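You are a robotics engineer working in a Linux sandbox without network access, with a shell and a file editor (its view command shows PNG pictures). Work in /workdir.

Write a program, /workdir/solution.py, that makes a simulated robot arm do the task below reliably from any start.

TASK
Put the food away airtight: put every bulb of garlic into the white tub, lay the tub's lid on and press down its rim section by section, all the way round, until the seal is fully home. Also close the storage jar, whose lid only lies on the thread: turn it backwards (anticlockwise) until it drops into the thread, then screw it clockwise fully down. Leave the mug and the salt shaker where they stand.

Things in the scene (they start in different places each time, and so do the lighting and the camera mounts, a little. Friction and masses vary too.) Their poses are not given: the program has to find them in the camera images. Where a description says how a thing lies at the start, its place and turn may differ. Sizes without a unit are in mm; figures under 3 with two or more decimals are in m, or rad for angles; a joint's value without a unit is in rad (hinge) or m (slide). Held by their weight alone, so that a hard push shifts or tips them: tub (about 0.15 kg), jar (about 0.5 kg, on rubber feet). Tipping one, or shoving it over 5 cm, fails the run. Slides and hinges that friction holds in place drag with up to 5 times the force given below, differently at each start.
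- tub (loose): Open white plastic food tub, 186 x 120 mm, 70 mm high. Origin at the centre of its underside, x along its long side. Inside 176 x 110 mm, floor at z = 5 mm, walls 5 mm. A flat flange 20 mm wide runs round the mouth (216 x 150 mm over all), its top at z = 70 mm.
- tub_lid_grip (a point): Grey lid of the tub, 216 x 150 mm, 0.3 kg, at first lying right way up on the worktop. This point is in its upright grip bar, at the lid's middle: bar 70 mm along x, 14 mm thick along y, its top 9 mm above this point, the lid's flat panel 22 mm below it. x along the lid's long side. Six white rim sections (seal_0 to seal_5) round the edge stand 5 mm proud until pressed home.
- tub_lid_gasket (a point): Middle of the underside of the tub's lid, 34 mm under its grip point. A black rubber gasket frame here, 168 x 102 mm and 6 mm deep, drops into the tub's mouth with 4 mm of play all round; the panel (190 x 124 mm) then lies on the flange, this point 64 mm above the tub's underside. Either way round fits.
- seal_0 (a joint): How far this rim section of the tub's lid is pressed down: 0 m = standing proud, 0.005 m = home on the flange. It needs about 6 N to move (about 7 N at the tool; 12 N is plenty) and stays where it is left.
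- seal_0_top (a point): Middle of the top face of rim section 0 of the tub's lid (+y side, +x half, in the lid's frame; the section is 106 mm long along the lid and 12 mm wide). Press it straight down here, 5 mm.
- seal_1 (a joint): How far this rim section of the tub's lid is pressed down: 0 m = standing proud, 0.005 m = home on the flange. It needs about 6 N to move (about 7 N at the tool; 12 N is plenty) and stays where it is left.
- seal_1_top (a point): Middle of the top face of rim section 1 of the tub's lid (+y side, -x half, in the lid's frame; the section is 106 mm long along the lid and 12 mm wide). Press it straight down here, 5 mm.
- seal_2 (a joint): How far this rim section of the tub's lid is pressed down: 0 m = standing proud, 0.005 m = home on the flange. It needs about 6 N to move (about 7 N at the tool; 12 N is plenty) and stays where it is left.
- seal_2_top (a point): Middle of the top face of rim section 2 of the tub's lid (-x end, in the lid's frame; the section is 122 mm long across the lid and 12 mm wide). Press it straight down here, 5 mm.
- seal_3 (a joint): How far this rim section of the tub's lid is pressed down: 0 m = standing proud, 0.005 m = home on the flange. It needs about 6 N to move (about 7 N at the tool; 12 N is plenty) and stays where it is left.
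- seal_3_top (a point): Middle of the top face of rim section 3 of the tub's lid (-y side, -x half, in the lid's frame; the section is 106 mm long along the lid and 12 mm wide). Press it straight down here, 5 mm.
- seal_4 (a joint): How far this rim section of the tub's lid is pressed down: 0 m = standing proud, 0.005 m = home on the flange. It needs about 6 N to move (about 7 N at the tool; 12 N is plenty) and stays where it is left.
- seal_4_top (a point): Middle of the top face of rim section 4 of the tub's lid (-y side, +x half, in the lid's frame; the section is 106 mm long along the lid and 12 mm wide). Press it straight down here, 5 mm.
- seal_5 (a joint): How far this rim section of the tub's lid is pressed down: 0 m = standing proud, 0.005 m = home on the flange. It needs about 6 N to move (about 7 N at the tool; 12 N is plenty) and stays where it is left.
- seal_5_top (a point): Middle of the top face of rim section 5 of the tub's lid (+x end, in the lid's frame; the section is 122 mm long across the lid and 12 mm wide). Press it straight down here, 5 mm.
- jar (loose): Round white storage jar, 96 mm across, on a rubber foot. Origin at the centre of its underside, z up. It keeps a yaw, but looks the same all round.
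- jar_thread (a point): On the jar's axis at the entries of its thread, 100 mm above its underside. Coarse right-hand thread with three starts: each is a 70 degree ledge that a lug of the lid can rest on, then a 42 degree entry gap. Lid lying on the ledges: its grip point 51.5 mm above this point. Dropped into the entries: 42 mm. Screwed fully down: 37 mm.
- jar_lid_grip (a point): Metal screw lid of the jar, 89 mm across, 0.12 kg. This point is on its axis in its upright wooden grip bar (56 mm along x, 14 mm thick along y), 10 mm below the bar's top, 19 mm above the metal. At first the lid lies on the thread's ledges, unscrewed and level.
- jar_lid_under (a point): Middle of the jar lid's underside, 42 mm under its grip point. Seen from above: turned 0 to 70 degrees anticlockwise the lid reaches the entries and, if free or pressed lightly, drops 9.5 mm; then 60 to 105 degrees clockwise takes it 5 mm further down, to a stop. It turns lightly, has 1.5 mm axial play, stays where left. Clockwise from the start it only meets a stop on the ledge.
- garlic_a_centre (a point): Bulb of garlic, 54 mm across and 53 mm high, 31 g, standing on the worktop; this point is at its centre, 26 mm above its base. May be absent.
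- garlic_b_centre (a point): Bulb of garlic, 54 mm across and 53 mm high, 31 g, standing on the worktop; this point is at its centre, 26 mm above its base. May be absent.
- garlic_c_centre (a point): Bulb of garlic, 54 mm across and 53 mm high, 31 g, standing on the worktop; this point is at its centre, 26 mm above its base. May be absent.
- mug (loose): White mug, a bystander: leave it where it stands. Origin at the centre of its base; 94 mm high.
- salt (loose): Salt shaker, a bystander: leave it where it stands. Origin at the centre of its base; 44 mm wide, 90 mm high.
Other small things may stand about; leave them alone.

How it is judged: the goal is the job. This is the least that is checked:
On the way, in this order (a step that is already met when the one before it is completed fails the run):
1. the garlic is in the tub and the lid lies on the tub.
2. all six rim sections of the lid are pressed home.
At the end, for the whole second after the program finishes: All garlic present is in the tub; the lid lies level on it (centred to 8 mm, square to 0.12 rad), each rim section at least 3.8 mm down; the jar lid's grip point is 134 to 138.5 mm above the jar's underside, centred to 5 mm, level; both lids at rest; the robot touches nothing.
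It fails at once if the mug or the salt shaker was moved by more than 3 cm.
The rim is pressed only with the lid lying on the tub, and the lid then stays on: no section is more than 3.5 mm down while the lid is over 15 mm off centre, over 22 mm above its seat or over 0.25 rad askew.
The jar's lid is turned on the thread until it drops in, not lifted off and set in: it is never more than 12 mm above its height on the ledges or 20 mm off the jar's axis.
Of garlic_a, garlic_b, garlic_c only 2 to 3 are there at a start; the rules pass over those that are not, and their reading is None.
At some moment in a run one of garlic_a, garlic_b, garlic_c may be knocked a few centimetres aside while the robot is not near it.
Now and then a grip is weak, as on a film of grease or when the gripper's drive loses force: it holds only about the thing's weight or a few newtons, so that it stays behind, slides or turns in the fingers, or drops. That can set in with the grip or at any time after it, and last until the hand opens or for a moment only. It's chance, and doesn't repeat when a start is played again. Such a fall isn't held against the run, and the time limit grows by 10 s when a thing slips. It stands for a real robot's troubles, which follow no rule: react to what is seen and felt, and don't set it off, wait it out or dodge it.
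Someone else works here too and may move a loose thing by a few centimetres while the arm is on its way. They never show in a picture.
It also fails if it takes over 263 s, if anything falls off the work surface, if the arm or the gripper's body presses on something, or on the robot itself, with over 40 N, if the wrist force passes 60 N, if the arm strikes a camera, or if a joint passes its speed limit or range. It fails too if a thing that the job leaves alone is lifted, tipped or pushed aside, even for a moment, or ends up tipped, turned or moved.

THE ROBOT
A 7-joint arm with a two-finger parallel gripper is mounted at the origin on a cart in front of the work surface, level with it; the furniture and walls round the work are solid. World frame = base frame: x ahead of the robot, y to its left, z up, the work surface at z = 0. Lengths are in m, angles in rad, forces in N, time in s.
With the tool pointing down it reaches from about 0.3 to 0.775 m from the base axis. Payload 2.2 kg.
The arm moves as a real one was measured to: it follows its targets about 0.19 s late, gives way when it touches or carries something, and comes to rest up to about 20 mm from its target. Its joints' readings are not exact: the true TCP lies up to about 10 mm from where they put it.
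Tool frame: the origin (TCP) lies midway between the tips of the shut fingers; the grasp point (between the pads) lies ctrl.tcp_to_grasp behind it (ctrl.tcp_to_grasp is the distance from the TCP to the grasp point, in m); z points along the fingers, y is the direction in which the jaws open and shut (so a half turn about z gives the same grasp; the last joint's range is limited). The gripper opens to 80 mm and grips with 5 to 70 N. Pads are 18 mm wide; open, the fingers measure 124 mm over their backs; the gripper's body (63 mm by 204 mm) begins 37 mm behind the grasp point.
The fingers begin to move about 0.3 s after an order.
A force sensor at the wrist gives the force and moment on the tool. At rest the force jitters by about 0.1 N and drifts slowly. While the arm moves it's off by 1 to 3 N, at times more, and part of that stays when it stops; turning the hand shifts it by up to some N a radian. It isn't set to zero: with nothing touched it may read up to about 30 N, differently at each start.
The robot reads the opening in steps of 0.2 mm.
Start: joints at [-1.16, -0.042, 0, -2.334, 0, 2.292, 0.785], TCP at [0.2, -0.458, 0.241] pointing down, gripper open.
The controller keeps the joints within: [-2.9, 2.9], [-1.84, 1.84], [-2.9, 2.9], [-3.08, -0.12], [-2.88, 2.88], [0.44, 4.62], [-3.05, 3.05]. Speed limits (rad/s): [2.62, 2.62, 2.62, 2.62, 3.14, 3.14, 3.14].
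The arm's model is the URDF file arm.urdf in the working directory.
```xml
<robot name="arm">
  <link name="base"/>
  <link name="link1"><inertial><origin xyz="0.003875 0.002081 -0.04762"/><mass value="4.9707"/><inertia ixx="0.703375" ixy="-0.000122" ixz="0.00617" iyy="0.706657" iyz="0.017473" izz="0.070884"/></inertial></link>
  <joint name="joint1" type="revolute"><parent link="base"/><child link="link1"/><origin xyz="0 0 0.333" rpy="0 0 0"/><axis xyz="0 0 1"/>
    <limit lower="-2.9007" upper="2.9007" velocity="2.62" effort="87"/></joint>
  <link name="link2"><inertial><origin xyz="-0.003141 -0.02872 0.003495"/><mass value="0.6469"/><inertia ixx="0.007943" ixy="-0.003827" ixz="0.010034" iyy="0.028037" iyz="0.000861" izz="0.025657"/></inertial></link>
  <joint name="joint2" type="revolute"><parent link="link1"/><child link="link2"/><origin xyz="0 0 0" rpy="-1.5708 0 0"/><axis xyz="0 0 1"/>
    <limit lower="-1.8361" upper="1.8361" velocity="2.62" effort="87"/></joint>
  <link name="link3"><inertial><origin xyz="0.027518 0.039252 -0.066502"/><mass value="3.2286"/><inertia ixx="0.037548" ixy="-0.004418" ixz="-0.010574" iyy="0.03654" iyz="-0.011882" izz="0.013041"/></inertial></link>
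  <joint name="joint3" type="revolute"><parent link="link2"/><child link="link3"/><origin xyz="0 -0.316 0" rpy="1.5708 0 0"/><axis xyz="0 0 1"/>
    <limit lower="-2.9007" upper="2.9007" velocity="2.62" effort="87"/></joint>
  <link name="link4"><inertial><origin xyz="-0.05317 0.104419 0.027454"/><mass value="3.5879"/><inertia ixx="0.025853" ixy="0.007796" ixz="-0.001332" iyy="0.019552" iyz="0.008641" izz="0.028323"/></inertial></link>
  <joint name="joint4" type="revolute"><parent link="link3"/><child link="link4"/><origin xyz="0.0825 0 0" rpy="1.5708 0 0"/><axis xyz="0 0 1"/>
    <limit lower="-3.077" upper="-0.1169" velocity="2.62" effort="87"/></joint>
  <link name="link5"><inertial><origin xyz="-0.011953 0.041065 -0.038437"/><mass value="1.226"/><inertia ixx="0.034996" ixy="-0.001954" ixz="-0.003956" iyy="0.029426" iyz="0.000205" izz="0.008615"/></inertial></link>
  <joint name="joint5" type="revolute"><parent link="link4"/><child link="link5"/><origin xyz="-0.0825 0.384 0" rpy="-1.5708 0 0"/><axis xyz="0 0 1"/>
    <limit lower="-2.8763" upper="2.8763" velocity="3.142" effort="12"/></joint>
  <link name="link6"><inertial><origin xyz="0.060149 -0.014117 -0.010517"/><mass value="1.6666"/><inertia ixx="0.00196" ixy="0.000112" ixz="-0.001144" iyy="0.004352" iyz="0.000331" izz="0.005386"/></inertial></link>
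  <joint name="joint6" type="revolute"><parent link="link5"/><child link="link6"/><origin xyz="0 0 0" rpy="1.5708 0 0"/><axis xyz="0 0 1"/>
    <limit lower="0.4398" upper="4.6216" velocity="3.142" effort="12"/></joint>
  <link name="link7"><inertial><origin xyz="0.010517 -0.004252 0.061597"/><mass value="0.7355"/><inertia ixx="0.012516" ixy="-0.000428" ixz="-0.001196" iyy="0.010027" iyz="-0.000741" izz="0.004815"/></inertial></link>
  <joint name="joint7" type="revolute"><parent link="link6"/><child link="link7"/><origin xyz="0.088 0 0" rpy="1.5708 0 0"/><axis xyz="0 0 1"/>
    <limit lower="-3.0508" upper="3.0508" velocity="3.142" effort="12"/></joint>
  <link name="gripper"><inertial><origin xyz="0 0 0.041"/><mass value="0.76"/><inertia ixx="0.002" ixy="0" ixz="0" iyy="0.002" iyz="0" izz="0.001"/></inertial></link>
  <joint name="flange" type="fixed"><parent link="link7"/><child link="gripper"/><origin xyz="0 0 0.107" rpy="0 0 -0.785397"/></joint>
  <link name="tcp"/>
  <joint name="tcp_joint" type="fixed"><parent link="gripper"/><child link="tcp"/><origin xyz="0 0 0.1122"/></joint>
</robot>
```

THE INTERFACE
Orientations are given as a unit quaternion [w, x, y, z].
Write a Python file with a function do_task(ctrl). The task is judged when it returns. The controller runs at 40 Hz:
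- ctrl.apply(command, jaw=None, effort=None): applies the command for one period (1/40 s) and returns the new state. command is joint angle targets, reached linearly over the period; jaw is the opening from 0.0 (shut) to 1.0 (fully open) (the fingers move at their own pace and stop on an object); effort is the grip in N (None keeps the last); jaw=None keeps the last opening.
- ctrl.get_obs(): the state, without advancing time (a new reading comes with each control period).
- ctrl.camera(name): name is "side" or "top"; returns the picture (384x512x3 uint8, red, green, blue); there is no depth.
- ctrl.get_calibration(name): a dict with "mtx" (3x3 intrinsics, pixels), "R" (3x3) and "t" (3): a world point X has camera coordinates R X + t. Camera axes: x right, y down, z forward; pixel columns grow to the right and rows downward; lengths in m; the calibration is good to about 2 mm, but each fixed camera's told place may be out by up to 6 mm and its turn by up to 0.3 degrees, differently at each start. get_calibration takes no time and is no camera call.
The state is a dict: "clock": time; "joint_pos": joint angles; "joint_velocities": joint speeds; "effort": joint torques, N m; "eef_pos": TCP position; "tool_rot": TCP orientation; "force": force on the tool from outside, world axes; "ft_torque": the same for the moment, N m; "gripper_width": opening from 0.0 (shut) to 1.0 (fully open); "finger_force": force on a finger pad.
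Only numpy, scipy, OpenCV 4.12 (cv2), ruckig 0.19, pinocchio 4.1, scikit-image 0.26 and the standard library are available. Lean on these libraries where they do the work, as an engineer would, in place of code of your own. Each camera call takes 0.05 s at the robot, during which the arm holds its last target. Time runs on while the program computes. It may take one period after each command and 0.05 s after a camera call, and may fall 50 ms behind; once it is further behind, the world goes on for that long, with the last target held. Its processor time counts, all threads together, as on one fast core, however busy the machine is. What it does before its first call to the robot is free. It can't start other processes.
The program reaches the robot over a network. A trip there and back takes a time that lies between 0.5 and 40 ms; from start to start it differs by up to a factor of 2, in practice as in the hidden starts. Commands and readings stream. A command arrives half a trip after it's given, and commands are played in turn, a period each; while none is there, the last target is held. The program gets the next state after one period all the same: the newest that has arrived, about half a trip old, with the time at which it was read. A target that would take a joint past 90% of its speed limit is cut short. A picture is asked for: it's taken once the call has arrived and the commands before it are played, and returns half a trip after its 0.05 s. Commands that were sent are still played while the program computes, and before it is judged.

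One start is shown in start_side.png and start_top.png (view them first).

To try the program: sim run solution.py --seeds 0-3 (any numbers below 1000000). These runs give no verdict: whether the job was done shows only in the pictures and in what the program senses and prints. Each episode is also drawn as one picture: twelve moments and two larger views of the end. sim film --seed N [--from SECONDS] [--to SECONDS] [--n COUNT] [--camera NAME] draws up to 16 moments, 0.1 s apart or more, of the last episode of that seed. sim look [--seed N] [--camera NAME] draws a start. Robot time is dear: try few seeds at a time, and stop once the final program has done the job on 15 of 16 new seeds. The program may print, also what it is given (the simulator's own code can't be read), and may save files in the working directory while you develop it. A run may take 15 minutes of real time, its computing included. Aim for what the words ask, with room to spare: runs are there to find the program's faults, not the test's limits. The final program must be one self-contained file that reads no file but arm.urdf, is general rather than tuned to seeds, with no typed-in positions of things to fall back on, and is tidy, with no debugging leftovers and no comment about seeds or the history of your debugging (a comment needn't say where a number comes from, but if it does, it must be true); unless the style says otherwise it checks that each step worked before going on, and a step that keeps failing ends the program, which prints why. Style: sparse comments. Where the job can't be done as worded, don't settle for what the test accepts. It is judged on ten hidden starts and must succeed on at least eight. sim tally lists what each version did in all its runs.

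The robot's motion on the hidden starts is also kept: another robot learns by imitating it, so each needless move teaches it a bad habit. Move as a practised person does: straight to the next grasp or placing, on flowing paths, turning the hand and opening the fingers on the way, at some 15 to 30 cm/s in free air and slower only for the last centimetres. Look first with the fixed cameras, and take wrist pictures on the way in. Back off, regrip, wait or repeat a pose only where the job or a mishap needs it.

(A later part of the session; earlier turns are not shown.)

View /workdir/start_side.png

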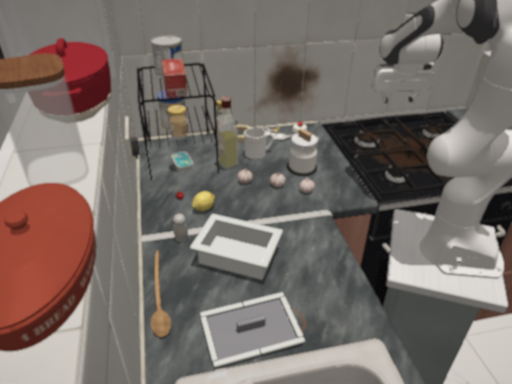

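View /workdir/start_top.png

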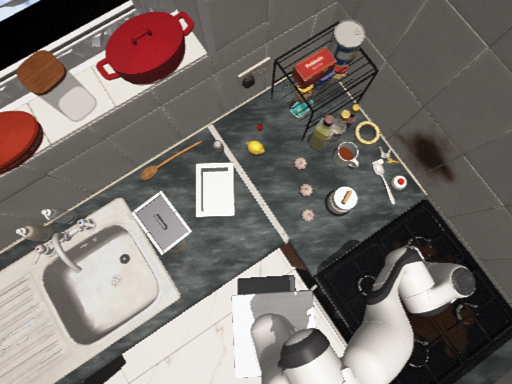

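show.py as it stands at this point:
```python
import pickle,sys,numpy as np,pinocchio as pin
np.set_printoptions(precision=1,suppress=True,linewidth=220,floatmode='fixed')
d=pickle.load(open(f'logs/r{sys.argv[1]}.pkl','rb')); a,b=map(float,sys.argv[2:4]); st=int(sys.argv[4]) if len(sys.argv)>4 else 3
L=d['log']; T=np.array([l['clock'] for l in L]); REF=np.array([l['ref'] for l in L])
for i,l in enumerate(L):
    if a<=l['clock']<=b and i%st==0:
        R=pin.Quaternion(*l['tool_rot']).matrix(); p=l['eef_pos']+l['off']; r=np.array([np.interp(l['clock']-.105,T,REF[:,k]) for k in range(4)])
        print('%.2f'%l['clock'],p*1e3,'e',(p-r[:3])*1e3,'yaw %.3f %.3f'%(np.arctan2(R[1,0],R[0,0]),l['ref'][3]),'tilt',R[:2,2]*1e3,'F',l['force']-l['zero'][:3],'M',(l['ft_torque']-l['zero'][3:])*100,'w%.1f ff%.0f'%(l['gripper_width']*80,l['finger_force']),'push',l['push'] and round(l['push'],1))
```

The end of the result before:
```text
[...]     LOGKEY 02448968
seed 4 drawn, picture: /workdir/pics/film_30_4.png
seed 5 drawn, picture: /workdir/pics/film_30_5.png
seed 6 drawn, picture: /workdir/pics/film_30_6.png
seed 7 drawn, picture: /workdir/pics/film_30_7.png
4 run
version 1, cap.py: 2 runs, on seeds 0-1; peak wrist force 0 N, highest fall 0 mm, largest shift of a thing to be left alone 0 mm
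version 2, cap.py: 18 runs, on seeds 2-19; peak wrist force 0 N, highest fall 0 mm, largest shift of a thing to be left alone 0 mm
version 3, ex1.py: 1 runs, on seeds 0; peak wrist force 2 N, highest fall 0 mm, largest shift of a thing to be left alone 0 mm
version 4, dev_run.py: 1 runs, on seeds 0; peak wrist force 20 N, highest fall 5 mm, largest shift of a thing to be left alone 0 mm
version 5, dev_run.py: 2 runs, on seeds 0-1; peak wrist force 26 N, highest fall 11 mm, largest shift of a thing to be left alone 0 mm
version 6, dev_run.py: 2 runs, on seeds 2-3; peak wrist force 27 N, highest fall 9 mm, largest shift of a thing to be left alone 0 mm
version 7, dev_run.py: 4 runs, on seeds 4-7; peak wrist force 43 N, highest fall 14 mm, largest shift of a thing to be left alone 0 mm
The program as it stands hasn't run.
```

```bash
cd /workdir && awk '/^seed 5/,/^seed 6/' run.log | grep -A14 "lid gaps"; for s in 4 6 7; do awk "/^seed $s/,/LOGKEY/" run.log | grep -A14 "lid gaps"; done; cat rp.py
```

View /workdir/pics/film_30_5.png

```text
      lid gaps [0.093 0.093 0.083 0.083 0.079 0.079]
      track 25.99 lid [0.1 0.3 0.  2.2] 1.0 0.49
      track 25.99 tub [-0.2 -0.1  0.   0.5] 0.98 0.63
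      hand 26.75 [ 0.1 -2.7 -5.6] 0.98
      track 26.77 lid [-0.  -0.1  0.   1.5] 1.0 0.6
      track 26.77 tub [ 0.2  0.2  0.  -1.2] 0.97 0.78
    lid grip 27.925 [-0.0002431   0.00047435 -0.02196768] 0.013566211180124224
      hand 30.28 [-2.2 -2.1 -5.6] 1.0
      held 30.3083 [-5.4  3.1 -0.1 -3.6 11.3 11. ] 0.88 0.42
      track 30.31 tub [-0.2  0.9  0.  -6.9] 0.81 0.19
    lid seat 31.5833 0.112 0.0019562495973269173 [ 0.580035   -0.65298153  4.34224537 -0.5033133  -0.55090452 -0.03267112]
      track 32.94 lid [ 2.5 -3.4  0.  -6.4] 0.88 0.88
    seal bad 35.4667 0.08047893560752925 0.0036577413275411114 40.05000000000001
      track 36.0 lid [  3.3  -5.3   0.  -13.2] 0.71 0.88
    seal bad 38.825 0.08047893560752925 0.0036482918753245885 40.065418911763274
      lid gaps [0.06  0.06  0.051 0.051 0.065 0.065]
      track 24.19 lid [-0.   0.   0.  -0.3] 1.0 0.62
      track 24.19 tub [-0.6  0.2  0.  -2.3] 0.98 0.57
      hand 24.96 [-4.5 -1.3 -5.3] 1.0
      track 24.98 lid [ 0.1 -0.3  0.  -2.1] 0.99 0.55
      track 24.98 tub [ 0.1  0.1  0.  -1.5] 0.95 0.54
    lid grip 26.1333 [-0.00019606  0.00068718 -0.02098711] 0.013566211180124224
      hand 28.34 [-5.9  0.6 -5.3] 0.95
      held 28.3667 [-1.7  0.9  0.  -5.3  5.1  5.3] 0.91 0.47
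      track 28.37 tub [-0.6  1.1  0.   7.4] 0.67 0.2
    lid seat 29.5917 0.095 -0.0009068476614281507 [ 1.12672249e+00  5.17580653e-01  4.63148758e+00  2.79773628e-01
     -3.24009555e-01  1.15508214e-03]
      track 31.02 lid [  0.9  -3.4   0.  -10.2] 0.87 0.9
      track 31.88 lid [ 1.4 -3.8  0.  -1. ] 0.82 0.88
    seal bad 35.0583 0.0795 0.00297714716071501 40.05000000000001
      lid gaps [0.018 0.018 0.013 0.013 0.021 0.023]
      track 26.83 lid [ 0.1  0.5  0.  -0.8] 1.0 0.62
      track 26.83 tub [ 0.1 -0.   0.  -4.8] 1.0 0.26
      hand 27.6 [-1.  -1.9 -6.5] 0.85
      track 27.62 lid [ 0.2  0.2  0.  -2.8] 0.95 0.55
      track 27.62 tub [-0.2 -0.3  0.  -0.9] 0.95 0.54
    lid grip 28.775 [-6.31398422e-05 -1.58209631e-04 -2.09775089e-02] 0.013566211180124224
      hand 30.74 [-1.1 -2.4 -6.5] 0.9
      held 30.7667 [ 0.2 -1.2  0.1  3.3  4.3 -9.4] 0.9 0.53
      track 30.77 tub [-0.3  0.9  0.   3.4] 0.77 0.19
    lid seat 31.9167 0.095 -0.0005750563805355796 [ 6.03543614e-01  1.76258916e+00  4.80319563e+00 -5.15752211e-02
     -5.98048520e-03 -2.73468448e-03]
      track 33.35 lid [-0.7 -2.1  0.  -9.4] 0.8 0.88
      track 34.2 lid [-0.5 -2.1  0.  -6. ] 0.78 0.88
    seal bad 37.425 0.0795 0.00417769761920421 40.05000000000001
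      lid gaps [0.05  0.05  0.041 0.041 0.059 0.059]
      track 19.94 lid [0.1 0.2 0.  1.8] 1.0 0.81
      track 19.94 tub [-0.1 -0.4  0.   2.8] 0.97 0.61
      hand 20.7 [-1.2 -1.6 -5.5] 0.98
      track 20.73 lid [ 0.1  0.1  0.  -2.6] 1.0 0.59
      track 20.73 tub [-0.2  0.2  0.   1.6] 0.92 0.58
    lid grip 21.875 [ 0.00023224  0.00020833 -0.020254  ] 0.013566211180124224
      hand 23.97 [-0.8 -1.2 -5.5] 0.98
      held 23.9917 [  1.4  -0.    0.2   6.8   5.8 -12. ] 0.91 0.54
      track 23.99 tub [ 0.   1.1  0.  10.1] 0.53 0.2
    lid seat 25.1417 0.095 -0.0004583453320191194 [ 1.04701093  1.37851134  4.38306661 -0.00463698 -0.13689385  0.0305398 ]
      track 26.55 lid [  1.   -2.    0.  -17.4] 0.78 0.9
    seal 27.7 81.3 4.5 11.9 15.3
      track 28.56 lid [ 1.  -1.6  0.  -4.5] 0.85 0.84
      track 29.29 lid [ 2.3 -1.7  0.   2.4] 0.78 0.86
import time,sys,pickle
for f in('p_head.py','p_arm.py','p_see.py','p_scene.py'): exec(open(f).read())
np.set_printoptions(precision=2,suppress=True,linewidth=200)
class B:
    def __init__(s,d): s.d=d;s.ctrl=s;s.offset=np.zeros(3);s.clock=0;s.k=0
    def get_calibration(s,n): return s.d['cal'][n]
    def picture(s,n):
        m,o0,o1,im,off=s.d['pics'][s.k]; assert m==n; s.k+=1; s.clock=o1['clock']; s.offset=off.copy(); s.o=(o0,o1)
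        return im,(o0['joint_pos']+o1['joint_pos'])/2
def replay(seed):
    d=pickle.load(open(f'logs/r{seed}.pkl','rb')); a=B(d); sc=Scene(a)
    while a.k<len(d['pics']):
        cam=sc.top if d['pics'][a.k][0]=='top' else sc.side; sc.shoot(cam); yield sc,a,cam
```

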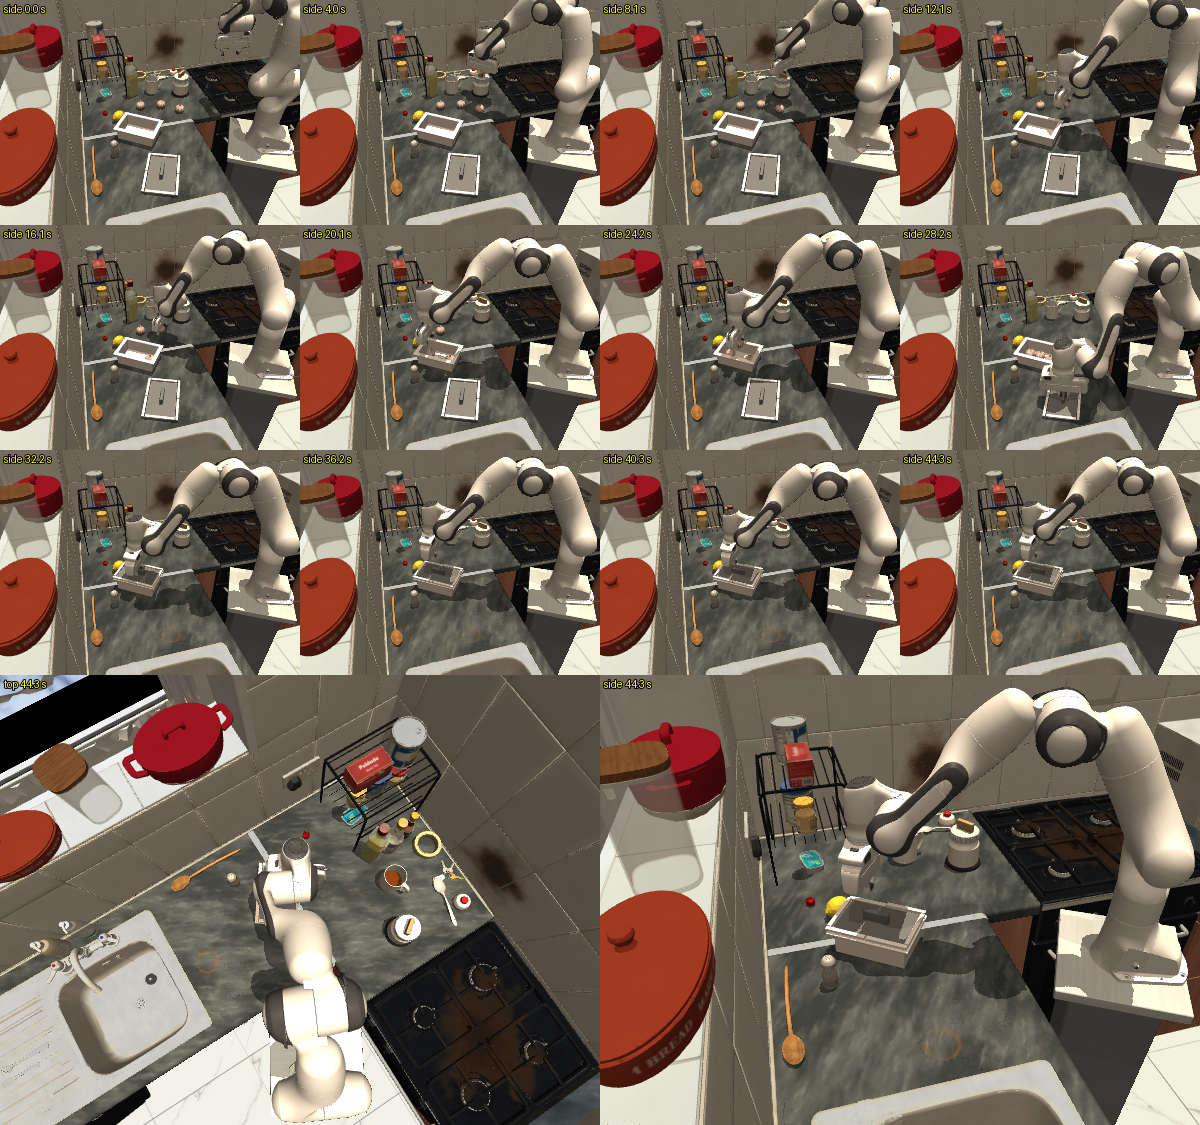

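```bash
cd /workdir && cat > t_held.py <<'E'
exec(open('rp.py').read())
seed=int(sys.argv[1]); ts=list(map(float,sys.argv[2:])); tiles=[]
for sc,a,cam in replay(seed):
    if any(abs(a.clock-t)<.06 for t in ts):
        im=a.d['pics'][a.k-1][3]; c=cam.project(place(sc.tub,[0,0,.07])).astype(int)
        Z=4; x0,y0=c[0]-60,c[1]-55
        t=cv2.resize(im[y0:y0+100,x0:x0+120,::-1],None,fx=Z,fy=Z,interpolation=cv2.INTER_CUBIC)
        for p in cam.project(place(sc.tub,TUB[0].points)): cv2.circle(t,tuple((((p-[x0,y0])+.5)*Z).astype(int)),1,(0,255,0),-1)
        cv2.putText(t,'%.2f'%a.clock,(5,20),0,.6,(0,255,255),2); tiles.append(t)
        print(a.clock,cam.centre, sc.tub)
cv2.imwrite('pics/held.png',np.hstack(tiles))
E
python t_held.py 5 30.2 30.28 32.94
```

View /workdir/pics/held.png

```text
30.175 [0.25 1.05 0.9 ] [0.59 0.12 0.   3.05 0.   0.  ]
30.2833 [0.29 0.04 1.42] [0.59 0.12 0.   3.05 0.   0.  ]
32.9417 [0.25 1.05 0.9 ] [0.59 0.12 0.   3.05 0.   0.  ]
```

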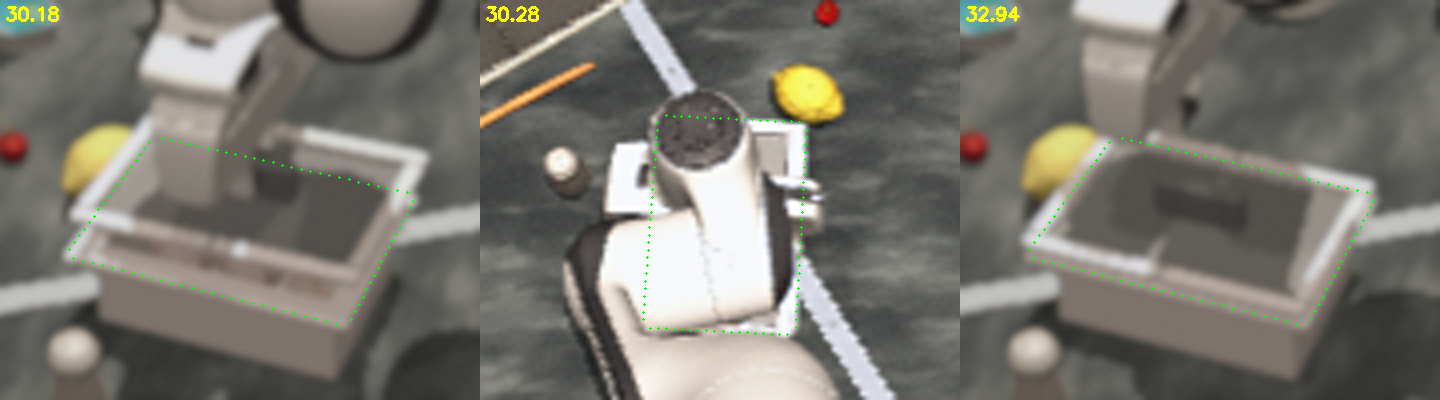

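```bash
cd /workdir && python show.py 7 26.2 28.0 1 | cut -c1-200; echo; python show.py 3 37 40.5 2 | cut -c1-200
```

```bash
cd /workdir && python show.py 6 1.8 7.6 2 | cut -c1-200; python show.py 5 5.6 7.6 2 | cut -c1-200
```

```text
26.22 [462.6  67.6 122.0] e [-0.4  1.4  2.1] yaw -0.115 -0.113 tilt [4.8 0.7] F [-0.8  1.8  3.0] M [24.6  3.8 -1.3] w32.9 ff0 push None
26.24 [464.7  64.3 121.9] e [-0.5  1.3  1.9] yaw -0.115 -0.113 tilt [4.4 0.6] F [-0.8  1.9  2.7] M [22.6  4.2 -1.8] w31.0 ff0 push None
26.27 [467.0  60.6 121.7] e [-0.6  1.2  1.7] yaw -0.115 -0.113 tilt [4.1 0.5] F [-1.2  1.6  3.0] M [20.0  2.0 -1.3] w28.8 ff0 push None
26.29 [469.5  56.5 121.4] e [-0.7  1.0  1.4] yaw -0.115 -0.113 tilt [3.6 0.4] F [-1.4  0.8  3.1] M [18.8  1.6 -1.2] w26.6 ff0 push None
26.32 [472.2  52.2 121.2] e [-0.7  0.7  1.2] yaw -0.115 -0.113 tilt [3.3 0.3] F [-0.5  1.5  3.7] M [16.2 -0.5 -1.1] w24.2 ff0 push None
26.34 [475.0  47.8 121.0] e [-0.6  0.4  1.0] yaw -0.115 -0.113 tilt [2.9 0.3] F [-0.5  2.7  4.6] M [14.7 -0.5 -1.6] w21.7 ff0 push None
26.37 [477.9  43.2 120.8] e [-0.5  0.1  0.8] yaw -0.115 -0.113 tilt [2.7 0.2] F [0.2 1.5 3.9] M [12.7 -2.6 -1.2] w19.3 ff0 push None
26.39 [480.9  38.7 120.7] e [-0.4 -0.1  0.7] yaw -0.116 -0.113 tilt [2.5 0.2] F [-0.1  1.6  3.7] M [11.0 -2.7 -1.1] w16.9 ff0 push None
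26.42 [483.8  34.2 120.6] e [-0.3 -0.4  0.6] yaw -0.116 -0.113 tilt [2.4 0.1] F [-0.2  1.2  3.5] M [ 9.6 -4.5 -1.4] w14.5 ff0 push None
26.44 [486.6  29.9 120.5] e [-0.2 -0.7  0.5] yaw -0.116 -0.113 tilt [2.4 0.1] F [0.3 0.7 3.4] M [ 7.2 -6.3 -1.3] w11.9 ff0 push None
26.47 [489.3  25.8 120.5] e [-0.1 -0.9  0.5] yaw -0.116 -0.113 tilt [2.3 0.1] F [0.9 0.7 2.5] M [ 5.4 -7.4 -0.6] w9.5 ff0 push None
26.57 [498.7  11.9 119.1] e [ 0.5 -1.5  0.9] yaw -0.116 -0.113 tilt [2.5 0.0] F [ 2.2 -0.9 -0.1] M [ -7.2 -11.9   1.2] w1.3 ff0 push None
26.60 [500.1   9.7 118.1] e [ 1.0 -2.4  1.6] yaw -0.115 -0.113 tilt [ 2.0 -0.0] F [ 1.1 -1.3  1.5] M [-9.2 -8.8  0.8] w0.7 ff0 push None
26.62 [501.3   7.8 116.9] e [ 1.3 -2.9  2.0] yaw -0.115 -0.113 tilt [ 0.8 -0.0] F [ 1.3 -1.4  1.2] M [-9.8 -7.3  1.0] w0.6 ff0 push None
26.65 [502.1   6.3 115.5] e [ 1.2 -3.1  2.4] yaw -0.115 -0.113 tilt [-0.8 -0.1] F [ 1.1 -1.5  1.3] M [-9.0 -6.2  0.3] w0.4 ff0 push None
26.68 [502.6   5.3 113.8] e [ 0.8 -2.7  2.3] yaw -0.115 -0.113 tilt [-2.7 -0.1] F [ 1.0 -2.3  1.8] M [-15.5   8.2   0.5] w0.4 ff0 push None
26.70 [503.1   4.8 111.6] e [ 0.8 -2.6  2.9] yaw -0.115 -0.113 tilt [-2.7 -0.1] F [ 0.9 -1.7  1.6] M [-10.0  -6.5  -0.2] w0.4 ff0 push None
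26.73 [503.4   4.7 108.9] e [ 0.9 -2.3  3.3] yaw -0.115 -0.113 tilt [-1.9 -0.1] F [ 1.2 -1.6  1.0] M [-8.5 -6.8 -0.9] w0.4 ff0 push None
26.75 [503.5   4.9 105.6] e [ 0.8 -1.9  3.5] yaw -0.115 -0.113 tilt [-1.4 -0.1] F [ 0.4 -0.7  1.2] M [-2.0 -1.7 -1.0] w0.4 ff0 push None
26.77 [503.5   5.2 101.9] e [ 0.8 -1.5  3.4] yaw -0.114 -0.113 tilt [-1.2 -0.1] F [ 0.1 -0.3  0.6] M [-1.2 -3.2  0.2] w0.4 ff0 push None
26.80 [503.4   5.6  97.9] e [ 0.7 -1.0  3.1] yaw -0.114 -0.113 tilt [-0.9 -0.1] F [-0.8  0.7  0.2] M [ 0.1 -3.4  0.3] w0.4 ff0 push None
26.82 [503.2   6.0  93.8] e [ 0.5 -0.6  2.7] yaw -0.113 -0.113 tilt [-0.7 -0.1] F [ 0.2  0.7 -0.1] M [ 1.2 -2.0  0.2] w0.4 ff0 push None
26.85 [503.0   6.3  89.5] e [ 0.2 -0.3  2.2] yaw -0.112 -0.113 tilt [-0.8 -0.1] F [-0.3  0.8  0.5] M [1.2 0.6 0.3] w0.4 ff0 push None
26.88 [502.7   6.6  85.3] e [-0.1 -0.0  1.5] yaw -0.112 -0.113 tilt [-1.1 -0.1] F [ 0.9 -0.3  0.2] M [ 2.4 -3.7  0.4] w0.4 ff0 push None
26.90 [502.4   6.8  81.3] e [-0.4  0.2  0.9] yaw -0.111 -0.113 tilt [-1.4 -0.1] F [-1.1 -2.2 12.0] M [-54.4  31.7  -4.5] w0.4 ff8 push None
26.93 [502.6   6.8  78.4] e [-0.2  0.2  1.0] yaw -0.111 -0.113 tilt [ 0.1 -0.1] F [-3.0 -0.7 11.9] M [ 1.3 89.2  1.6] w0.4 ff7 push 4.5
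26.95 [502.8   6.9  76.7] e [-0.0  0.2  2.1] yaw -0.111 -0.113 tilt [ 1.3 -0.1] F [-20.4  -5.4  60.8] M [-146.3  462.9    7.1] w0.4 ff37 push 4.5
26.98 [503.6   6.7  77.1] e [0.8 0.1 4.9] yaw -0.111 -0.113 tilt [ 4.3 -0.1] F [-0.3 -1.4  3.4] M [-13.4   6.7   8.9] w0.4 ff1 push 4.5
27.00 [504.1   6.7  77.3] e [1.3 0.1 6.9] yaw -0.111 -0.113 tilt [ 5.7 -0.1] F [ 0.5 -0.4  1.2] M [-2.6  6.0  1.4] w0.4 ff1 push 4.5
27.02 [504.1   6.7  77.3] e [ 1.4  0.1 -1.8] yaw -0.111 -0.113 tilt [ 5.8 -0.0] F [-0.1  0.1  2.1] M [16.6  4.9 -3.0] w0.4 ff2 push 4.5
27.05 [504.1   6.8  77.3] e [ 1.3  0.1 -1.7] yaw -0.111 -0.113 tilt [ 5.5 -0.1] F [ 1.2 -0.3  1.1] M [  4.0 -11.0   1.1] w0.4 ff0 push 4.5
27.07 [503.9   6.7  77.2] e [1.1 0.1 0.2] yaw -0.111 -0.113 tilt [ 4.7 -0.1] F [ 1.3 -0.5  2.7] M [ -6.8 -19.4   1.5] w0.4 ff2 push 4.5
27.10 [503.9   6.7  77.3] e [1.1 0.1 0.2] yaw -0.111 -0.113 tilt [ 4.7 -0.1] F [ 1.3 -0.7  1.3] M [  0.1 -19.6  -0.3] w0.4 ff1 push 4.5
27.12 [503.8   6.7  77.2] e [ 1.1  0.1 -0.0] yaw -0.111 -0.113 tilt [ 4.4 -0.1] F [ 1.7 -0.7  1.4] M [ -3.9 -23.7   1.2] w0.4 ff1 push 5.0
27.15 [503.8   6.7  77.2] e [ 1.0  0.1 -0.0] yaw -0.111 -0.113 tilt [ 4.4 -0.1] F [ 1.5 -0.6  1.7] M [ -0.5 -20.2   0.7] w0.4 ff1 push 5.4
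27.18 [503.8   6.7  77.2] e [ 1.0  0.1 -0.1] yaw -0.111 -0.113 tilt [ 4.3 -0.1] F [ 1.1 -0.6  1.6] M [ -7.7 -20.0   1.2] w0.4 ff1 push 5.9
27.20 [503.8   6.7  77.2] e [1.0 0.1 0.0] yaw -0.111 -0.113 tilt [ 4.3 -0.1] F [ 1.4 -0.6  1.7] M [ -2.9 -24.0   1.5] w0.4 ff1 push 6.3
27.23 [503.8   6.7  77.2] e [ 1.0  0.1 -0.0] yaw -0.111 -0.113 tilt [ 4.3 -0.1] F [ 1.5 -0.6  1.5] M [ -6.1 -21.4   0.7] w0.4 ff1 push 6.8
27.25 [503.8   6.7  77.2] e [ 1.0  0.1 -0.0] yaw -0.111 -0.113 tilt [ 4.3 -0.1] F [ 1.6 -0.4  1.9] M [ -5.0 -23.0   0.8] w0.4 ff1 push 7.2
27.27 [503.8   6.7  77.2] e [ 1.0  0.1 -0.0] yaw -0.111 -0.113 tilt [ 4.2 -0.1] F [ 1.6 -0.6  2.4] M [ -5.8 -24.1   1.1] w0.4 ff1 push 7.7
27.30 [503.8   6.7  77.2] e [ 1.0  0.1 -0.1] yaw -0.111 -0.113 tilt [ 4.1 -0.1] F [ 1.7 -0.7  3.2] M [ -7.4 -25.8   0.9] w0.4 ff2 push 8.1
27.32 [503.7   6.7  77.1] e [ 1.0  0.1 -0.1] yaw -0.111 -0.113 tilt [ 4.1 -0.1] F [ 1.6 -0.6  3.9] M [ -7.1 -24.9   0.8] w0.4 ff2 push 8.6
27.35 [503.7   6.7  77.1] e [ 1.0  0.1 -0.1] yaw -0.111 -0.113 tilt [ 4.0 -0.1] F [ 1.6 -0.5  4.6] M [ -8.5 -25.1   0.7] w0.4 ff2 push 9.0
27.38 [503.7   6.7  77.1] e [ 0.9  0.1 -0.1] yaw -0.111 -0.113 tilt [ 4.0 -0.1] F [ 1.4 -0.6  5.3] M [ -8.4 -23.0   0.7] w0.4 ff3 push 9.4
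27.40 [503.7   6.7  77.1] e [ 0.9  0.1 -0.1] yaw -0.111 -0.113 tilt [ 3.9 -0.1] F [ 1.5 -0.7  6.3] M [ -9.4 -20.8   0.8] w0.4 ff3 push 9.9
27.43 [503.7   6.7  77.0] e [ 0.9  0.1 -0.1] yaw -0.111 -0.113 tilt [ 3.9 -0.1] F [ 1.2 -0.7  7.0] M [ -9.7 -18.1   1.1] w0.4 ff4 push 10.3
27.45 [503.7   6.7  77.0] e [ 0.9  0.1 -0.1] yaw -0.111 -0.113 tilt [ 3.8 -0.1] F [ 1.1 -0.6  7.8] M [ -9.3 -16.3   0.8] w0.4 ff4 push 10.8
27.48 [503.7   6.7  77.0] e [ 0.9  0.1 -0.1] yaw -0.111 -0.113 tilt [ 3.8 -0.1] F [ 1.1 -0.7  8.5] M [-10.4 -13.3   1.1] w0.4 ff4 push 11.2
27.50 [503.6   6.7  77.0] e [ 0.9  0.1 -0.1] yaw -0.111 -0.113 tilt [ 3.7 -0.1] F [ 0.8 -0.6  9.5] M [-11.4  -9.2   1.3] w0.4 ff5 push 11.7
27.52 [503.6   6.7  76.9] e [ 0.9  0.1 -0.1] yaw -0.111 -0.113 tilt [ 3.7 -0.1] F [ 0.9 -0.7 10.2] M [-12.0  -6.1   1.0] w0.4 ff5 push 12.1
27.55 [503.6   6.7  76.9] e [ 0.9  0.1 -0.1] yaw -0.111 -0.113 tilt [ 3.7 -0.1] F [ 0.7 -0.7 10.9] M [-11.2  -3.6   1.0] w0.4 ff6 push 12.6
27.57 [503.6   6.7  76.9] e [ 0.9  0.1 -0.1] yaw -0.111 -0.113 tilt [ 3.6 -0.1] F [ 0.4 -0.7 11.5] M [-12.8  -0.1   0.7] w0.4 ff6 push 13.0
27.60 [503.6   6.7  76.9] e [ 0.8  0.1 -0.1] yaw -0.111 -0.113 tilt [ 3.6 -0.1] F [ 0.2 -0.6 12.3] M [-12.5   3.6   0.4] w0.4 ff6 push 13.5
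27.62 [503.6   6.7  76.9] e [ 0.8  0.1 -0.1] yaw -0.111 -0.113 tilt [ 3.5 -0.1] F [ 0.2 -0.9 13.0] M [-12.7   6.5   0.7] w0.4 ff7 push 13.9
27.65 [503.6   6.7  76.8] e [ 0.8  0.1 -0.1] yaw -0.111 -0.113 tilt [ 3.5 -0.1] F [-0.1 -0.8 13.6] M [-13.0   9.0   0.5] w0.4 ff7 push 14.4
27.68 [503.6   6.7  76.8] e [ 0.8  0.1 -0.1] yaw -0.111 -0.113 tilt [ 3.4 -0.1] F [ 0.2 -0.8 14.0] M [-14.0   5.2   0.7] w0.4 ff7 push 14.8
27.70 [503.6   6.7  76.8] e [ 0.8  0.1 -0.1] yaw -0.111 -0.113 tilt [ 3.3 -0.1] F [ 0.7 -0.8 14.3] M [-13.6  -4.7   1.0] w0.4 ff7 push 15.3
27.73 [503.5   6.7  76.8] e [ 0.8  0.1 -0.1] yaw -0.111 -0.113 tilt [ 3.2 -0.1] F [ 0.9 -0.8 14.4] M [-14.2 -11.6   0.8] w0.4 ff7 push None
27.75 [503.5   6.7  76.8] e [ 0.7  0.1 -0.1] yaw -0.111 -0.113 tilt [ 3.1 -0.1] F [ 1.2 -0.8 14.6] M [-14.9 -20.0   0.6] w0.4 ff8 push None
27.77 [503.5   6.7  76.8] e [ 0.7  0.1 -0.1] yaw -0.111 -0.113 tilt [ 3.0 -0.1] F [ 1.6 -0.7 14.9] M [-14.9 -27.1   0.8] w0.4 ff8 push None
27.80 [503.5   6.7  76.7] e [ 0.7  0.1 -0.1] yaw -0.111 -0.113 tilt [ 3.0 -0.1] F [ 1.9 -0.8 15.3] M [-15.3 -27.1   1.0] w0.4 ff8 push None
27.82 [503.7   6.7  77.0] e [1.0 0.1 0.2] yaw -0.111 -0.113 tilt [ 3.6 -0.1] F [ 1.4 -0.6  7.3] M [ -9.9 -18.4  -1.3] w0.4 ff4 push None
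27.85 [503.8   6.7  77.4] e [1.1 0.1 0.5] yaw -0.111 -0.113 tilt [ 3.9 -0.1] F [ 1.3 -0.5  0.4] M [ -1.3 -14.5   1.1] w0.4 ff0 push None
27.88 [503.6   6.7  77.6] e [0.9 0.1 0.4] yaw -0.111 -0.113 tilt [ 3.0 -0.1] F [ 0.7 -0.4 -0.3] M [ 1.0 -2.6  0.3] w0.4 ff0 push None
27.90 [503.4   6.7  77.8] e [0.6 0.1 0.3] yaw -0.111 -0.113 tilt [ 1.7 -0.1] F [ 0.4 -0.6 -0.8] M [0.9 1.1 0.0] w0.4 ff0 push None
27.93 [503.2   6.7  78.4] e [0.4 0.1 0.1] yaw -0.111 -0.113 tilt [ 0.6 -0.1] F [ 0.6 -0.9 -1.6] M [-0.6  0.9  0.1] w0.4 ff0 push None
27.95 [503.0   6.7  79.2] e [ 0.3  0.1 -0.1] yaw -0.111 -0.113 tilt [-0.4 -0.1] F [ 0.8 -1.1 -2.1] M [ 0.7 -0.3  0.8] w0.4 ff0 push None
27.98 [502.9   6.7  80.4] e [ 0.1  0.1 -0.3] yaw -0.111 -0.113 tilt [-1.2 -0.2] F [ 0.6 -0.9 -2.1] M [-0.0 -0.4 -0.6] w0.4 ff0 push None
28.00 [502.8   6.7  81.9] e [-0.0  0.0 -0.4] yaw -0.111 -0.113 tilt [-1.8 -0.2] F [ 0.2 -0.5 -1.3] M [-0.7  2.2  0.7] w0.4 ff0 push None

37.04 [540.0  18.1  82.0] e [-0.2  0.7  1.5] yaw 0.036 0.034 tilt [-0.1  0.5] F [-2.4 -1.1  1.8] M [-21.4  44.7  -1.1] w0.4 ff2 push 8.5
37.09 [540.3  18.2  82.7] e [0.1 0.7 0.9] yaw 0.036 0.034 tilt [1.2 0.6] F [-0.8 -0.8 -0.8] M [-10.2   9.5   1.0] w0.4 ff0 push 9.5
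37.14 [540.5  18.2  83.1] e [0.3 0.8 1.3] yaw 0.036 0.034 tilt [1.9 0.6] F [ 0.9 -0.8  1.2] M [ -8.0 -13.5   0.8] w0.4 ff0 push 10.5
37.19 [539.7  18.1  81.2] e [-0.5  0.7 -1.0] yaw 0.036 0.034 tilt [-1.2  0.5] F [ 1.7 -0.0 10.6] M [ -2.0 -50.5   3.9] w0.4 ff6 push 11.0
37.24 [539.8  18.1  80.0] e [-0.4  0.7 -3.0] yaw 0.036 0.034 tilt [-1.7  0.5] F [-0.2  0.6 11.3] M [ 0.7 -5.8 -0.5] w0.4 ff6 push 11.0
37.29 [539.8  18.1  79.5] e [-0.4  0.7 -3.1] yaw 0.036 0.034 tilt [-2.4  0.4] F [ 0.2  0.0 12.0] M [ -2.2 -11.3   1.2] w0.4 ff6 push 11.0
37.34 [539.7  18.1  79.2] e [-0.5  0.7 -1.5] yaw 0.036 0.034 tilt [-2.7  0.4] F [ 1.4 -0.1 11.6] M [ -1.9 -41.6   0.7] w0.4 ff6 push 11.5
37.39 [539.7  18.1  79.2] e [-0.5  0.7 -0.6] yaw 0.036 0.034 tilt [-2.5  0.4] F [ 0.9 -0.0 11.1] M [ -1.5 -26.8   0.6] w0.4 ff6 push 12.5
37.44 [539.8  18.1  79.2] e [-0.5  0.7 -0.2] yaw 0.036 0.034 tilt [-2.5  0.4] F [ 0.4 -0.2 11.4] M [ -2.0 -19.7   0.8] w0.4 ff6 push 13.5
37.49 [539.7  18.1  78.9] e [-0.5  0.7 -0.3] yaw 0.036 0.034 tilt [-2.5  0.4] F [ 0.4 -0.1 12.5] M [ -1.2 -14.6   0.7] w0.4 ff6 push 14.5
37.54 [539.7  18.1  78.0] e [-0.5  0.7 -1.2] yaw 0.036 0.034 tilt [-2.4  0.4] F [ 0.8  0.1 12.9] M [  2.2 -27.3   1.2] w0.4 ff6 push 15.0
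37.59 [539.7  18.1  76.6] e [-0.5  0.7 -2.5] yaw 0.036 0.034 tilt [-2.1  0.4] F [ 1.6  0.2 12.8] M [  6.8 -43.8   0.9] w0.4 ff6 push 15.0
37.64 [540.0  18.2  76.2] e [-0.2  0.7 -2.4] yaw 0.036 0.034 tilt [-0.4  0.5] F [-5.2  0.5 22.6] M [ 13.7 108.3   0.2] w0.4 ff11 push 15.0
37.69 [540.0  18.2  76.2] e [-0.2  0.7 -1.3] yaw 0.036 0.034 tilt [-0.4  0.5] F [-5.4  0.5 21.9] M [  8.6 102.0  -0.0] w0.4 ff11 push 16.0
37.74 [540.0  18.1  76.2] e [-0.3  0.7 -0.0] yaw 0.036 0.034 tilt [-0.7  0.5] F [-3.3  0.4 20.8] M [ 7.6 65.7  1.3] w0.4 ff11 push 17.0
37.79 [539.7  18.1  76.3] e [-0.5  0.7  0.1] yaw 0.036 0.034 tilt [-1.9  0.5] F [-1.5  0.6 18.2] M [10.5 22.2  0.7] w0.4 ff9 push None
37.84 [539.8  18.1  76.4] e [-0.4  0.7  0.2] yaw 0.036 0.034 tilt [-1.6  0.5] F [-1.1  0.7 16.7] M [14.7  9.2  0.5] w0.4 ff9 push None
37.89 [540.3  18.2  77.2] e [0.1 0.7 0.9] yaw 0.036 0.034 tilt [0.1 0.5] F [-0.5 -0.7 -0.3] M [-9.8  4.1 -1.6] w0.4 ff0 push None
37.94 [540.6  18.2  77.8] e [0.4 0.8 0.9] yaw 0.036 0.034 tilt [1.2 0.6] F [-0.7 -0.3 -1.3] M [-6.0  7.9 -0.2] w0.4 ff0 push None
37.99 [541.0  18.2  79.4] e [0.8 0.8 0.7] yaw 0.036 0.034 tilt [2.6 0.6] F [-0.2 -0.6 -1.2] M [-11.1   6.2  -0.7] w0.4 ff0 push None
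38.04 [541.3  18.2  82.1] e [1.1 0.8 0.5] yaw 0.036 0.034 tilt [3.4 0.7] F [-0.3 -0.6 -0.4] M [-9.8  6.5 -0.2] w0.4 ff0 push None
38.09 [541.5  18.2  85.6] e [1.4 0.7 0.3] yaw 0.036 0.034 tilt [3.6 0.7] F [-0.1 -0.8 -0.7] M [-7.4  3.1  0.1] w0.4 ff0 push None
38.14 [541.3  18.5  89.2] e [1.5 0.5 0.2] yaw 0.035 0.034 tilt [3.2 0.7] F [-0.2 -0.8 -1.0] M [-15.0   0.1   0.2] w0.4 ff0 push None
38.19 [540.0  19.6  92.1] e [ 1.3  0.2 -0.1] yaw 0.034 0.034 tilt [2.3 0.6] F [ 0.6 -1.7  0.0] M [-18.3  -2.0   0.9] w0.4 ff0 push None
38.24 [537.5  22.3  93.8] e [ 0.9  0.2 -0.6] yaw 0.033 0.034 tilt [1.2 0.6] F [-0.1 -1.5  0.9] M [-20.1  -6.4   0.4] w0.4 ff0 push None
38.29 [533.4  26.9  94.1] e [ 0.0  0.3 -1.2] yaw 0.033 0.034 tilt [-1.6  0.4] F [ 0.1 -1.4  1.1] M [-19.8  -1.5   0.4] w0.4 ff0 push None
38.34 [528.2  33.2  93.7] e [-0.7  0.8 -1.8] yaw 0.033 0.034 tilt [-3.7  0.3] F [-1.4 -0.4 -1.0] M [-16.8   1.3  -0.5] w0.4 ff0 push None
38.39 [522.5  40.7  93.5] e [-1.2  1.3 -2.0] yaw 0.033 0.034 tilt [-4.8  0.1] F [-1.2 -0.3 -1.0] M [-12.2   3.6  -0.2] w0.4 ff0 push None
38.44 [516.6  48.9  93.5] e [-1.4  1.7 -2.0] yaw 0.034 0.034 tilt [-4.9 -0.0] F [-1.6  0.0 -1.1] M [-7.9  5.8 -0.4] w0.4 ff0 push None
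38.49 [510.9  57.0  93.9] e [-1.2  2.0 -1.6] yaw 0.034 0.034 tilt [-4.2 -0.0] F [-0.6 -0.2  0.1] M [-5.6  6.8  0.2] w0.4 ff0 push None
38.54 [505.7  64.5  94.3] e [-0.8  2.0 -1.1] yaw 0.033 0.034 tilt [-3.2  0.0] F [-0.5 -1.2  0.7] M [-1.7  9.2  0.3] w0.4 ff0 push None
38.59 [501.1  71.0  94.2] e [-0.4  1.7 -0.6] yaw 0.033 0.034 tilt [-2.3  0.1] F [-0.9 -0.3  0.4] M [ 1.1 11.0 -0.4] w0.4 ff0 push None
38.64 [497.4  75.9  92.9] e [ 0.1  1.1 -0.3] yaw 0.032 0.034 tilt [-1.5  0.2] F [-1.6 -0.4  0.4] M [ 3.1 12.0 -0.3] w0.4 ff0 push None
38.69 [494.9  78.9  90.9] e [ 0.5  0.3 -0.1] yaw 0.032 0.034 tilt [-1.1  0.3] F [-1.0  0.3  0.1] M [ 0.8 13.3  0.3] w0.4 ff0 push None
38.74 [493.4  80.4  88.9] e [ 0.8 -0.6  0.1] yaw 0.031 0.034 tilt [-0.7  0.3] F [-0.8  0.3 -1.7] M [-2.1  1.4  0.4] w0.4 ff0 push None
38.79 [492.9  80.6  87.4] e [ 1.0 -1.4  0.2] yaw 0.031 0.034 tilt [-0.4  0.4] F [-0.4 -0.3 -1.6] M [-5.0 -2.5  0.1] w0.4 ff0 push None
38.84 [492.8  80.6  87.0] e [ 1.2 -1.7  0.4] yaw 0.031 0.034 tilt [-0.3  0.4] F [-0.0 -0.7 -1.5] M [-10.6  -4.1   0.1] w0.4 ff0 push None
38.89 [492.7  80.8  87.0] e [ 1.2 -1.6  0.5] yaw 0.031 0.034 tilt [-0.2  0.4] F [-0.1 -0.8 -0.7] M [-10.2  -3.2  -0.7] w0.4 ff0 push None
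38.94 [492.5  81.1  86.9] e [ 0.9 -1.3  0.5] yaw 0.032 0.034 tilt [-0.5  0.4] F [-0.2 -0.6 -0.7] M [-10.5  -5.0  -0.0] w0.4 ff0 push None
38.99 [492.2  81.5  86.2] e [ 0.6 -0.9  0.5] yaw 0.033 0.034 tilt [-0.6  0.4] F [ 0.0 -0.5 -0.2] M [-9.2 -4.8  0.7] w0.4 ff0 push None
39.04 [492.0  82.0  84.8] e [ 0.4 -0.4  0.4] yaw 0.034 0.034 tilt [-0.7  0.3] F [-0.0 -0.7 -0.7] M [-8.2 -4.2  0.1] w0.4 ff0 push None
39.09 [491.8  82.3  83.4] e [ 0.2 -0.0  0.2] yaw 0.035 0.034 tilt [-0.8  0.3] F [ 0.4 -0.3 -0.4] M [-7.6 -5.2  0.4] w0.4 ff0 push None
39.14 [491.7  82.5  82.0] e [ 0.1  0.1 -0.0] yaw 0.035 0.034 tilt [-0.8  0.3] F [ 0.6 -0.7 -0.9] M [-8.0 -5.6  1.0] w0.4 ff0 push None
39.19 [491.8  82.6  81.2] e [0.2 0.2 0.4] yaw 0.035 0.034 tilt [-0.1  0.4] F [-4.0 -0.8  7.8] M [-18.4  83.3   3.1] w0.4 ff5 push 2.5
39.32 [492.1  82.6  81.7] e [0.5 0.2 0.5] yaw 0.035 0.034 tilt [1.4 0.7] F [-0.1 -0.5 -1.6] M [-9.6  2.0 -0.3] w0.4 ff0 push 8.5
39.37 [492.4  82.7  82.5] e [0.9 0.3 1.3] yaw 0.035 0.034 tilt [2.9 1.0] F [-0.0 -0.2  0.0] M [-8.0 -3.1  0.3] w0.4 ff0 push 9.5
39.42 [491.9  82.6  81.9] e [0.3 0.2 0.5] yaw 0.035 0.034 tilt [1.4 0.7] F [ 0.4 -0.4  0.4] M [ -9.1 -11.0   1.0] w0.4 ff0 push 10.5
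39.47 [491.4  82.5  80.2] e [-0.2  0.1 -1.9] yaw 0.035 0.034 tilt [-0.3  0.4] F [ 0.4  0.7 10.4] M [ 10.5 -10.0   2.2] w0.4 ff6 push 10.5
39.52 [491.3  82.5  79.7] e [-0.2  0.1 -2.8] yaw 0.035 0.034 tilt [-0.4  0.4] F [ 1.0  0.6 10.7] M [ 16.9 -23.6   0.3] w0.4 ff6 push 10.5
39.57 [491.3  82.5  79.6] e [-0.2  0.1 -1.3] yaw 0.035 0.034 tilt [-0.4  0.4] F [ 1.1  0.7 11.1] M [ 18.0 -20.0   0.1] w0.4 ff6 push 11.5
39.62 [491.3  82.5  79.6] e [-0.2  0.1 -0.3] yaw 0.035 0.034 tilt [-0.5  0.4] F [ 1.1  0.8 10.8] M [ 18.8 -25.2   0.1] w0.4 ff6 push 12.5
39.67 [491.3  82.5  79.5] e [-0.3  0.1 -0.1] yaw 0.035 0.034 tilt [-0.7  0.3] F [ 1.6  0.9 11.2] M [ 20.7 -37.5   0.1] w0.4 ff6 push 13.5
39.72 [491.3  82.5  79.1] e [-0.3  0.1 -0.5] yaw 0.035 0.034 tilt [-0.6  0.4] F [ 1.4  0.8 11.5] M [ 21.7 -38.3   0.5] w0.4 ff6 push 14.5
39.77 [491.2  82.5  78.3] e [-0.3  0.1 -1.3] yaw 0.035 0.034 tilt [-0.5  0.4] F [ 1.9  1.2 11.9] M [ 27.2 -48.8  -0.3] w0.4 ff6 push 15.0
39.82 [491.2  82.5  77.1] e [-0.4  0.1 -2.3] yaw 0.035 0.034 tilt [-0.2  0.4] F [ 2.4  1.7 12.0] M [ 35.9 -61.5  -1.6] w0.4 ff6 push 15.0
39.87 [491.3  82.5  75.7] e [-0.2  0.2 -3.1] yaw 0.035 0.034 tilt [0.3 0.5] F [-8.5  3.1 38.1] M [ 96.8 198.3   1.0] w0.4 ff21 push 15.0
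39.92 [491.3  82.8  75.8] e [-0.2  0.4 -2.1] yaw 0.035 0.034 tilt [0.5 0.7] F [-3.1 -0.8 20.2] M [-12.9  67.2   3.7] w0.4 ff10 push 15.0
39.97 [491.3  82.8  75.8] e [-0.2  0.4 -0.7] yaw 0.035 0.034 tilt [0.5 0.7] F [-3.4 -0.9 21.4] M [-12.2  75.7   3.0] w0.4 ff11 push 16.0
40.02 [491.3  82.7  75.8] e [-0.3  0.4  0.1] yaw 0.035 0.034 tilt [0.2 0.6] F [-0.6 -2.0 17.9] M [-29.2   9.0   1.9] w0.4 ff9 push None
40.07 [491.3  82.6  75.8] e [-0.3  0.3  0.0] yaw 0.035 0.034 tilt [0.1 0.5] F [-0.4 -1.2 18.1] M [-19.7   6.9   1.0] w0.4 ff9 push None
40.12 [491.7  82.7  76.4] e [0.2 0.3 0.6] yaw 0.035 0.034 tilt [1.4 0.7] F [-1.3 -1.2  1.0] M [-19.3  29.7  -1.7] w0.4 ff1 push None
40.17 [491.9  82.7  76.8] e [0.4 0.3 0.7] yaw 0.035 0.034 tilt [2.1 0.8] F [ 0.0 -0.3 -1.5] M [-4.7 -3.3 -0.5] w0.4 ff0 push None
40.22 [492.2  82.7  77.9] e [0.6 0.4 0.7] yaw 0.035 0.034 tilt [2.9 1.0] F [ 0.0 -0.4 -1.9] M [-11.1  -4.8  -0.2] w0.4 ff0 push None
40.27 [492.4  82.8  80.3] e [0.8 0.4 0.6] yaw 0.035 0.034 tilt [3.1 1.0] F [ 0.0  0.1 -2.0] M [-10.4  -4.3  -0.2] w0.4 ff0 push None
40.32 [492.6  82.8  83.8] e [1.1 0.4 0.7] yaw 0.035 0.034 tilt [3.2 1.0] F [ 0.3  0.2 -1.3] M [-6.2 -6.6  0.3] w0.4 ff0 push None
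40.37 [492.4  82.8  87.7] e [1.2 0.4 0.8] yaw 0.035 0.034 tilt [3.1 1.0] F [ 0.1 -0.4 -1.1] M [ -9.1 -11.9   0.1] w0.4 ff0 push None
40.42 [491.1  82.6  91.2] e [0.9 0.2 0.7] yaw 0.034 0.034 tilt [2.6 0.9] F [ 1.0 -0.2 -0.6] M [ -7.6 -15.1   0.5] w0.4 ff0 push None
40.47 [488.0  82.1  93.8] e [ 0.4 -0.1  0.4] yaw 0.033 0.034 tilt [1.7 0.7] F [ 1.4 -0.5 -0.3] M [-11.3 -10.0  -0.1] w0.4 ff0 push None
```

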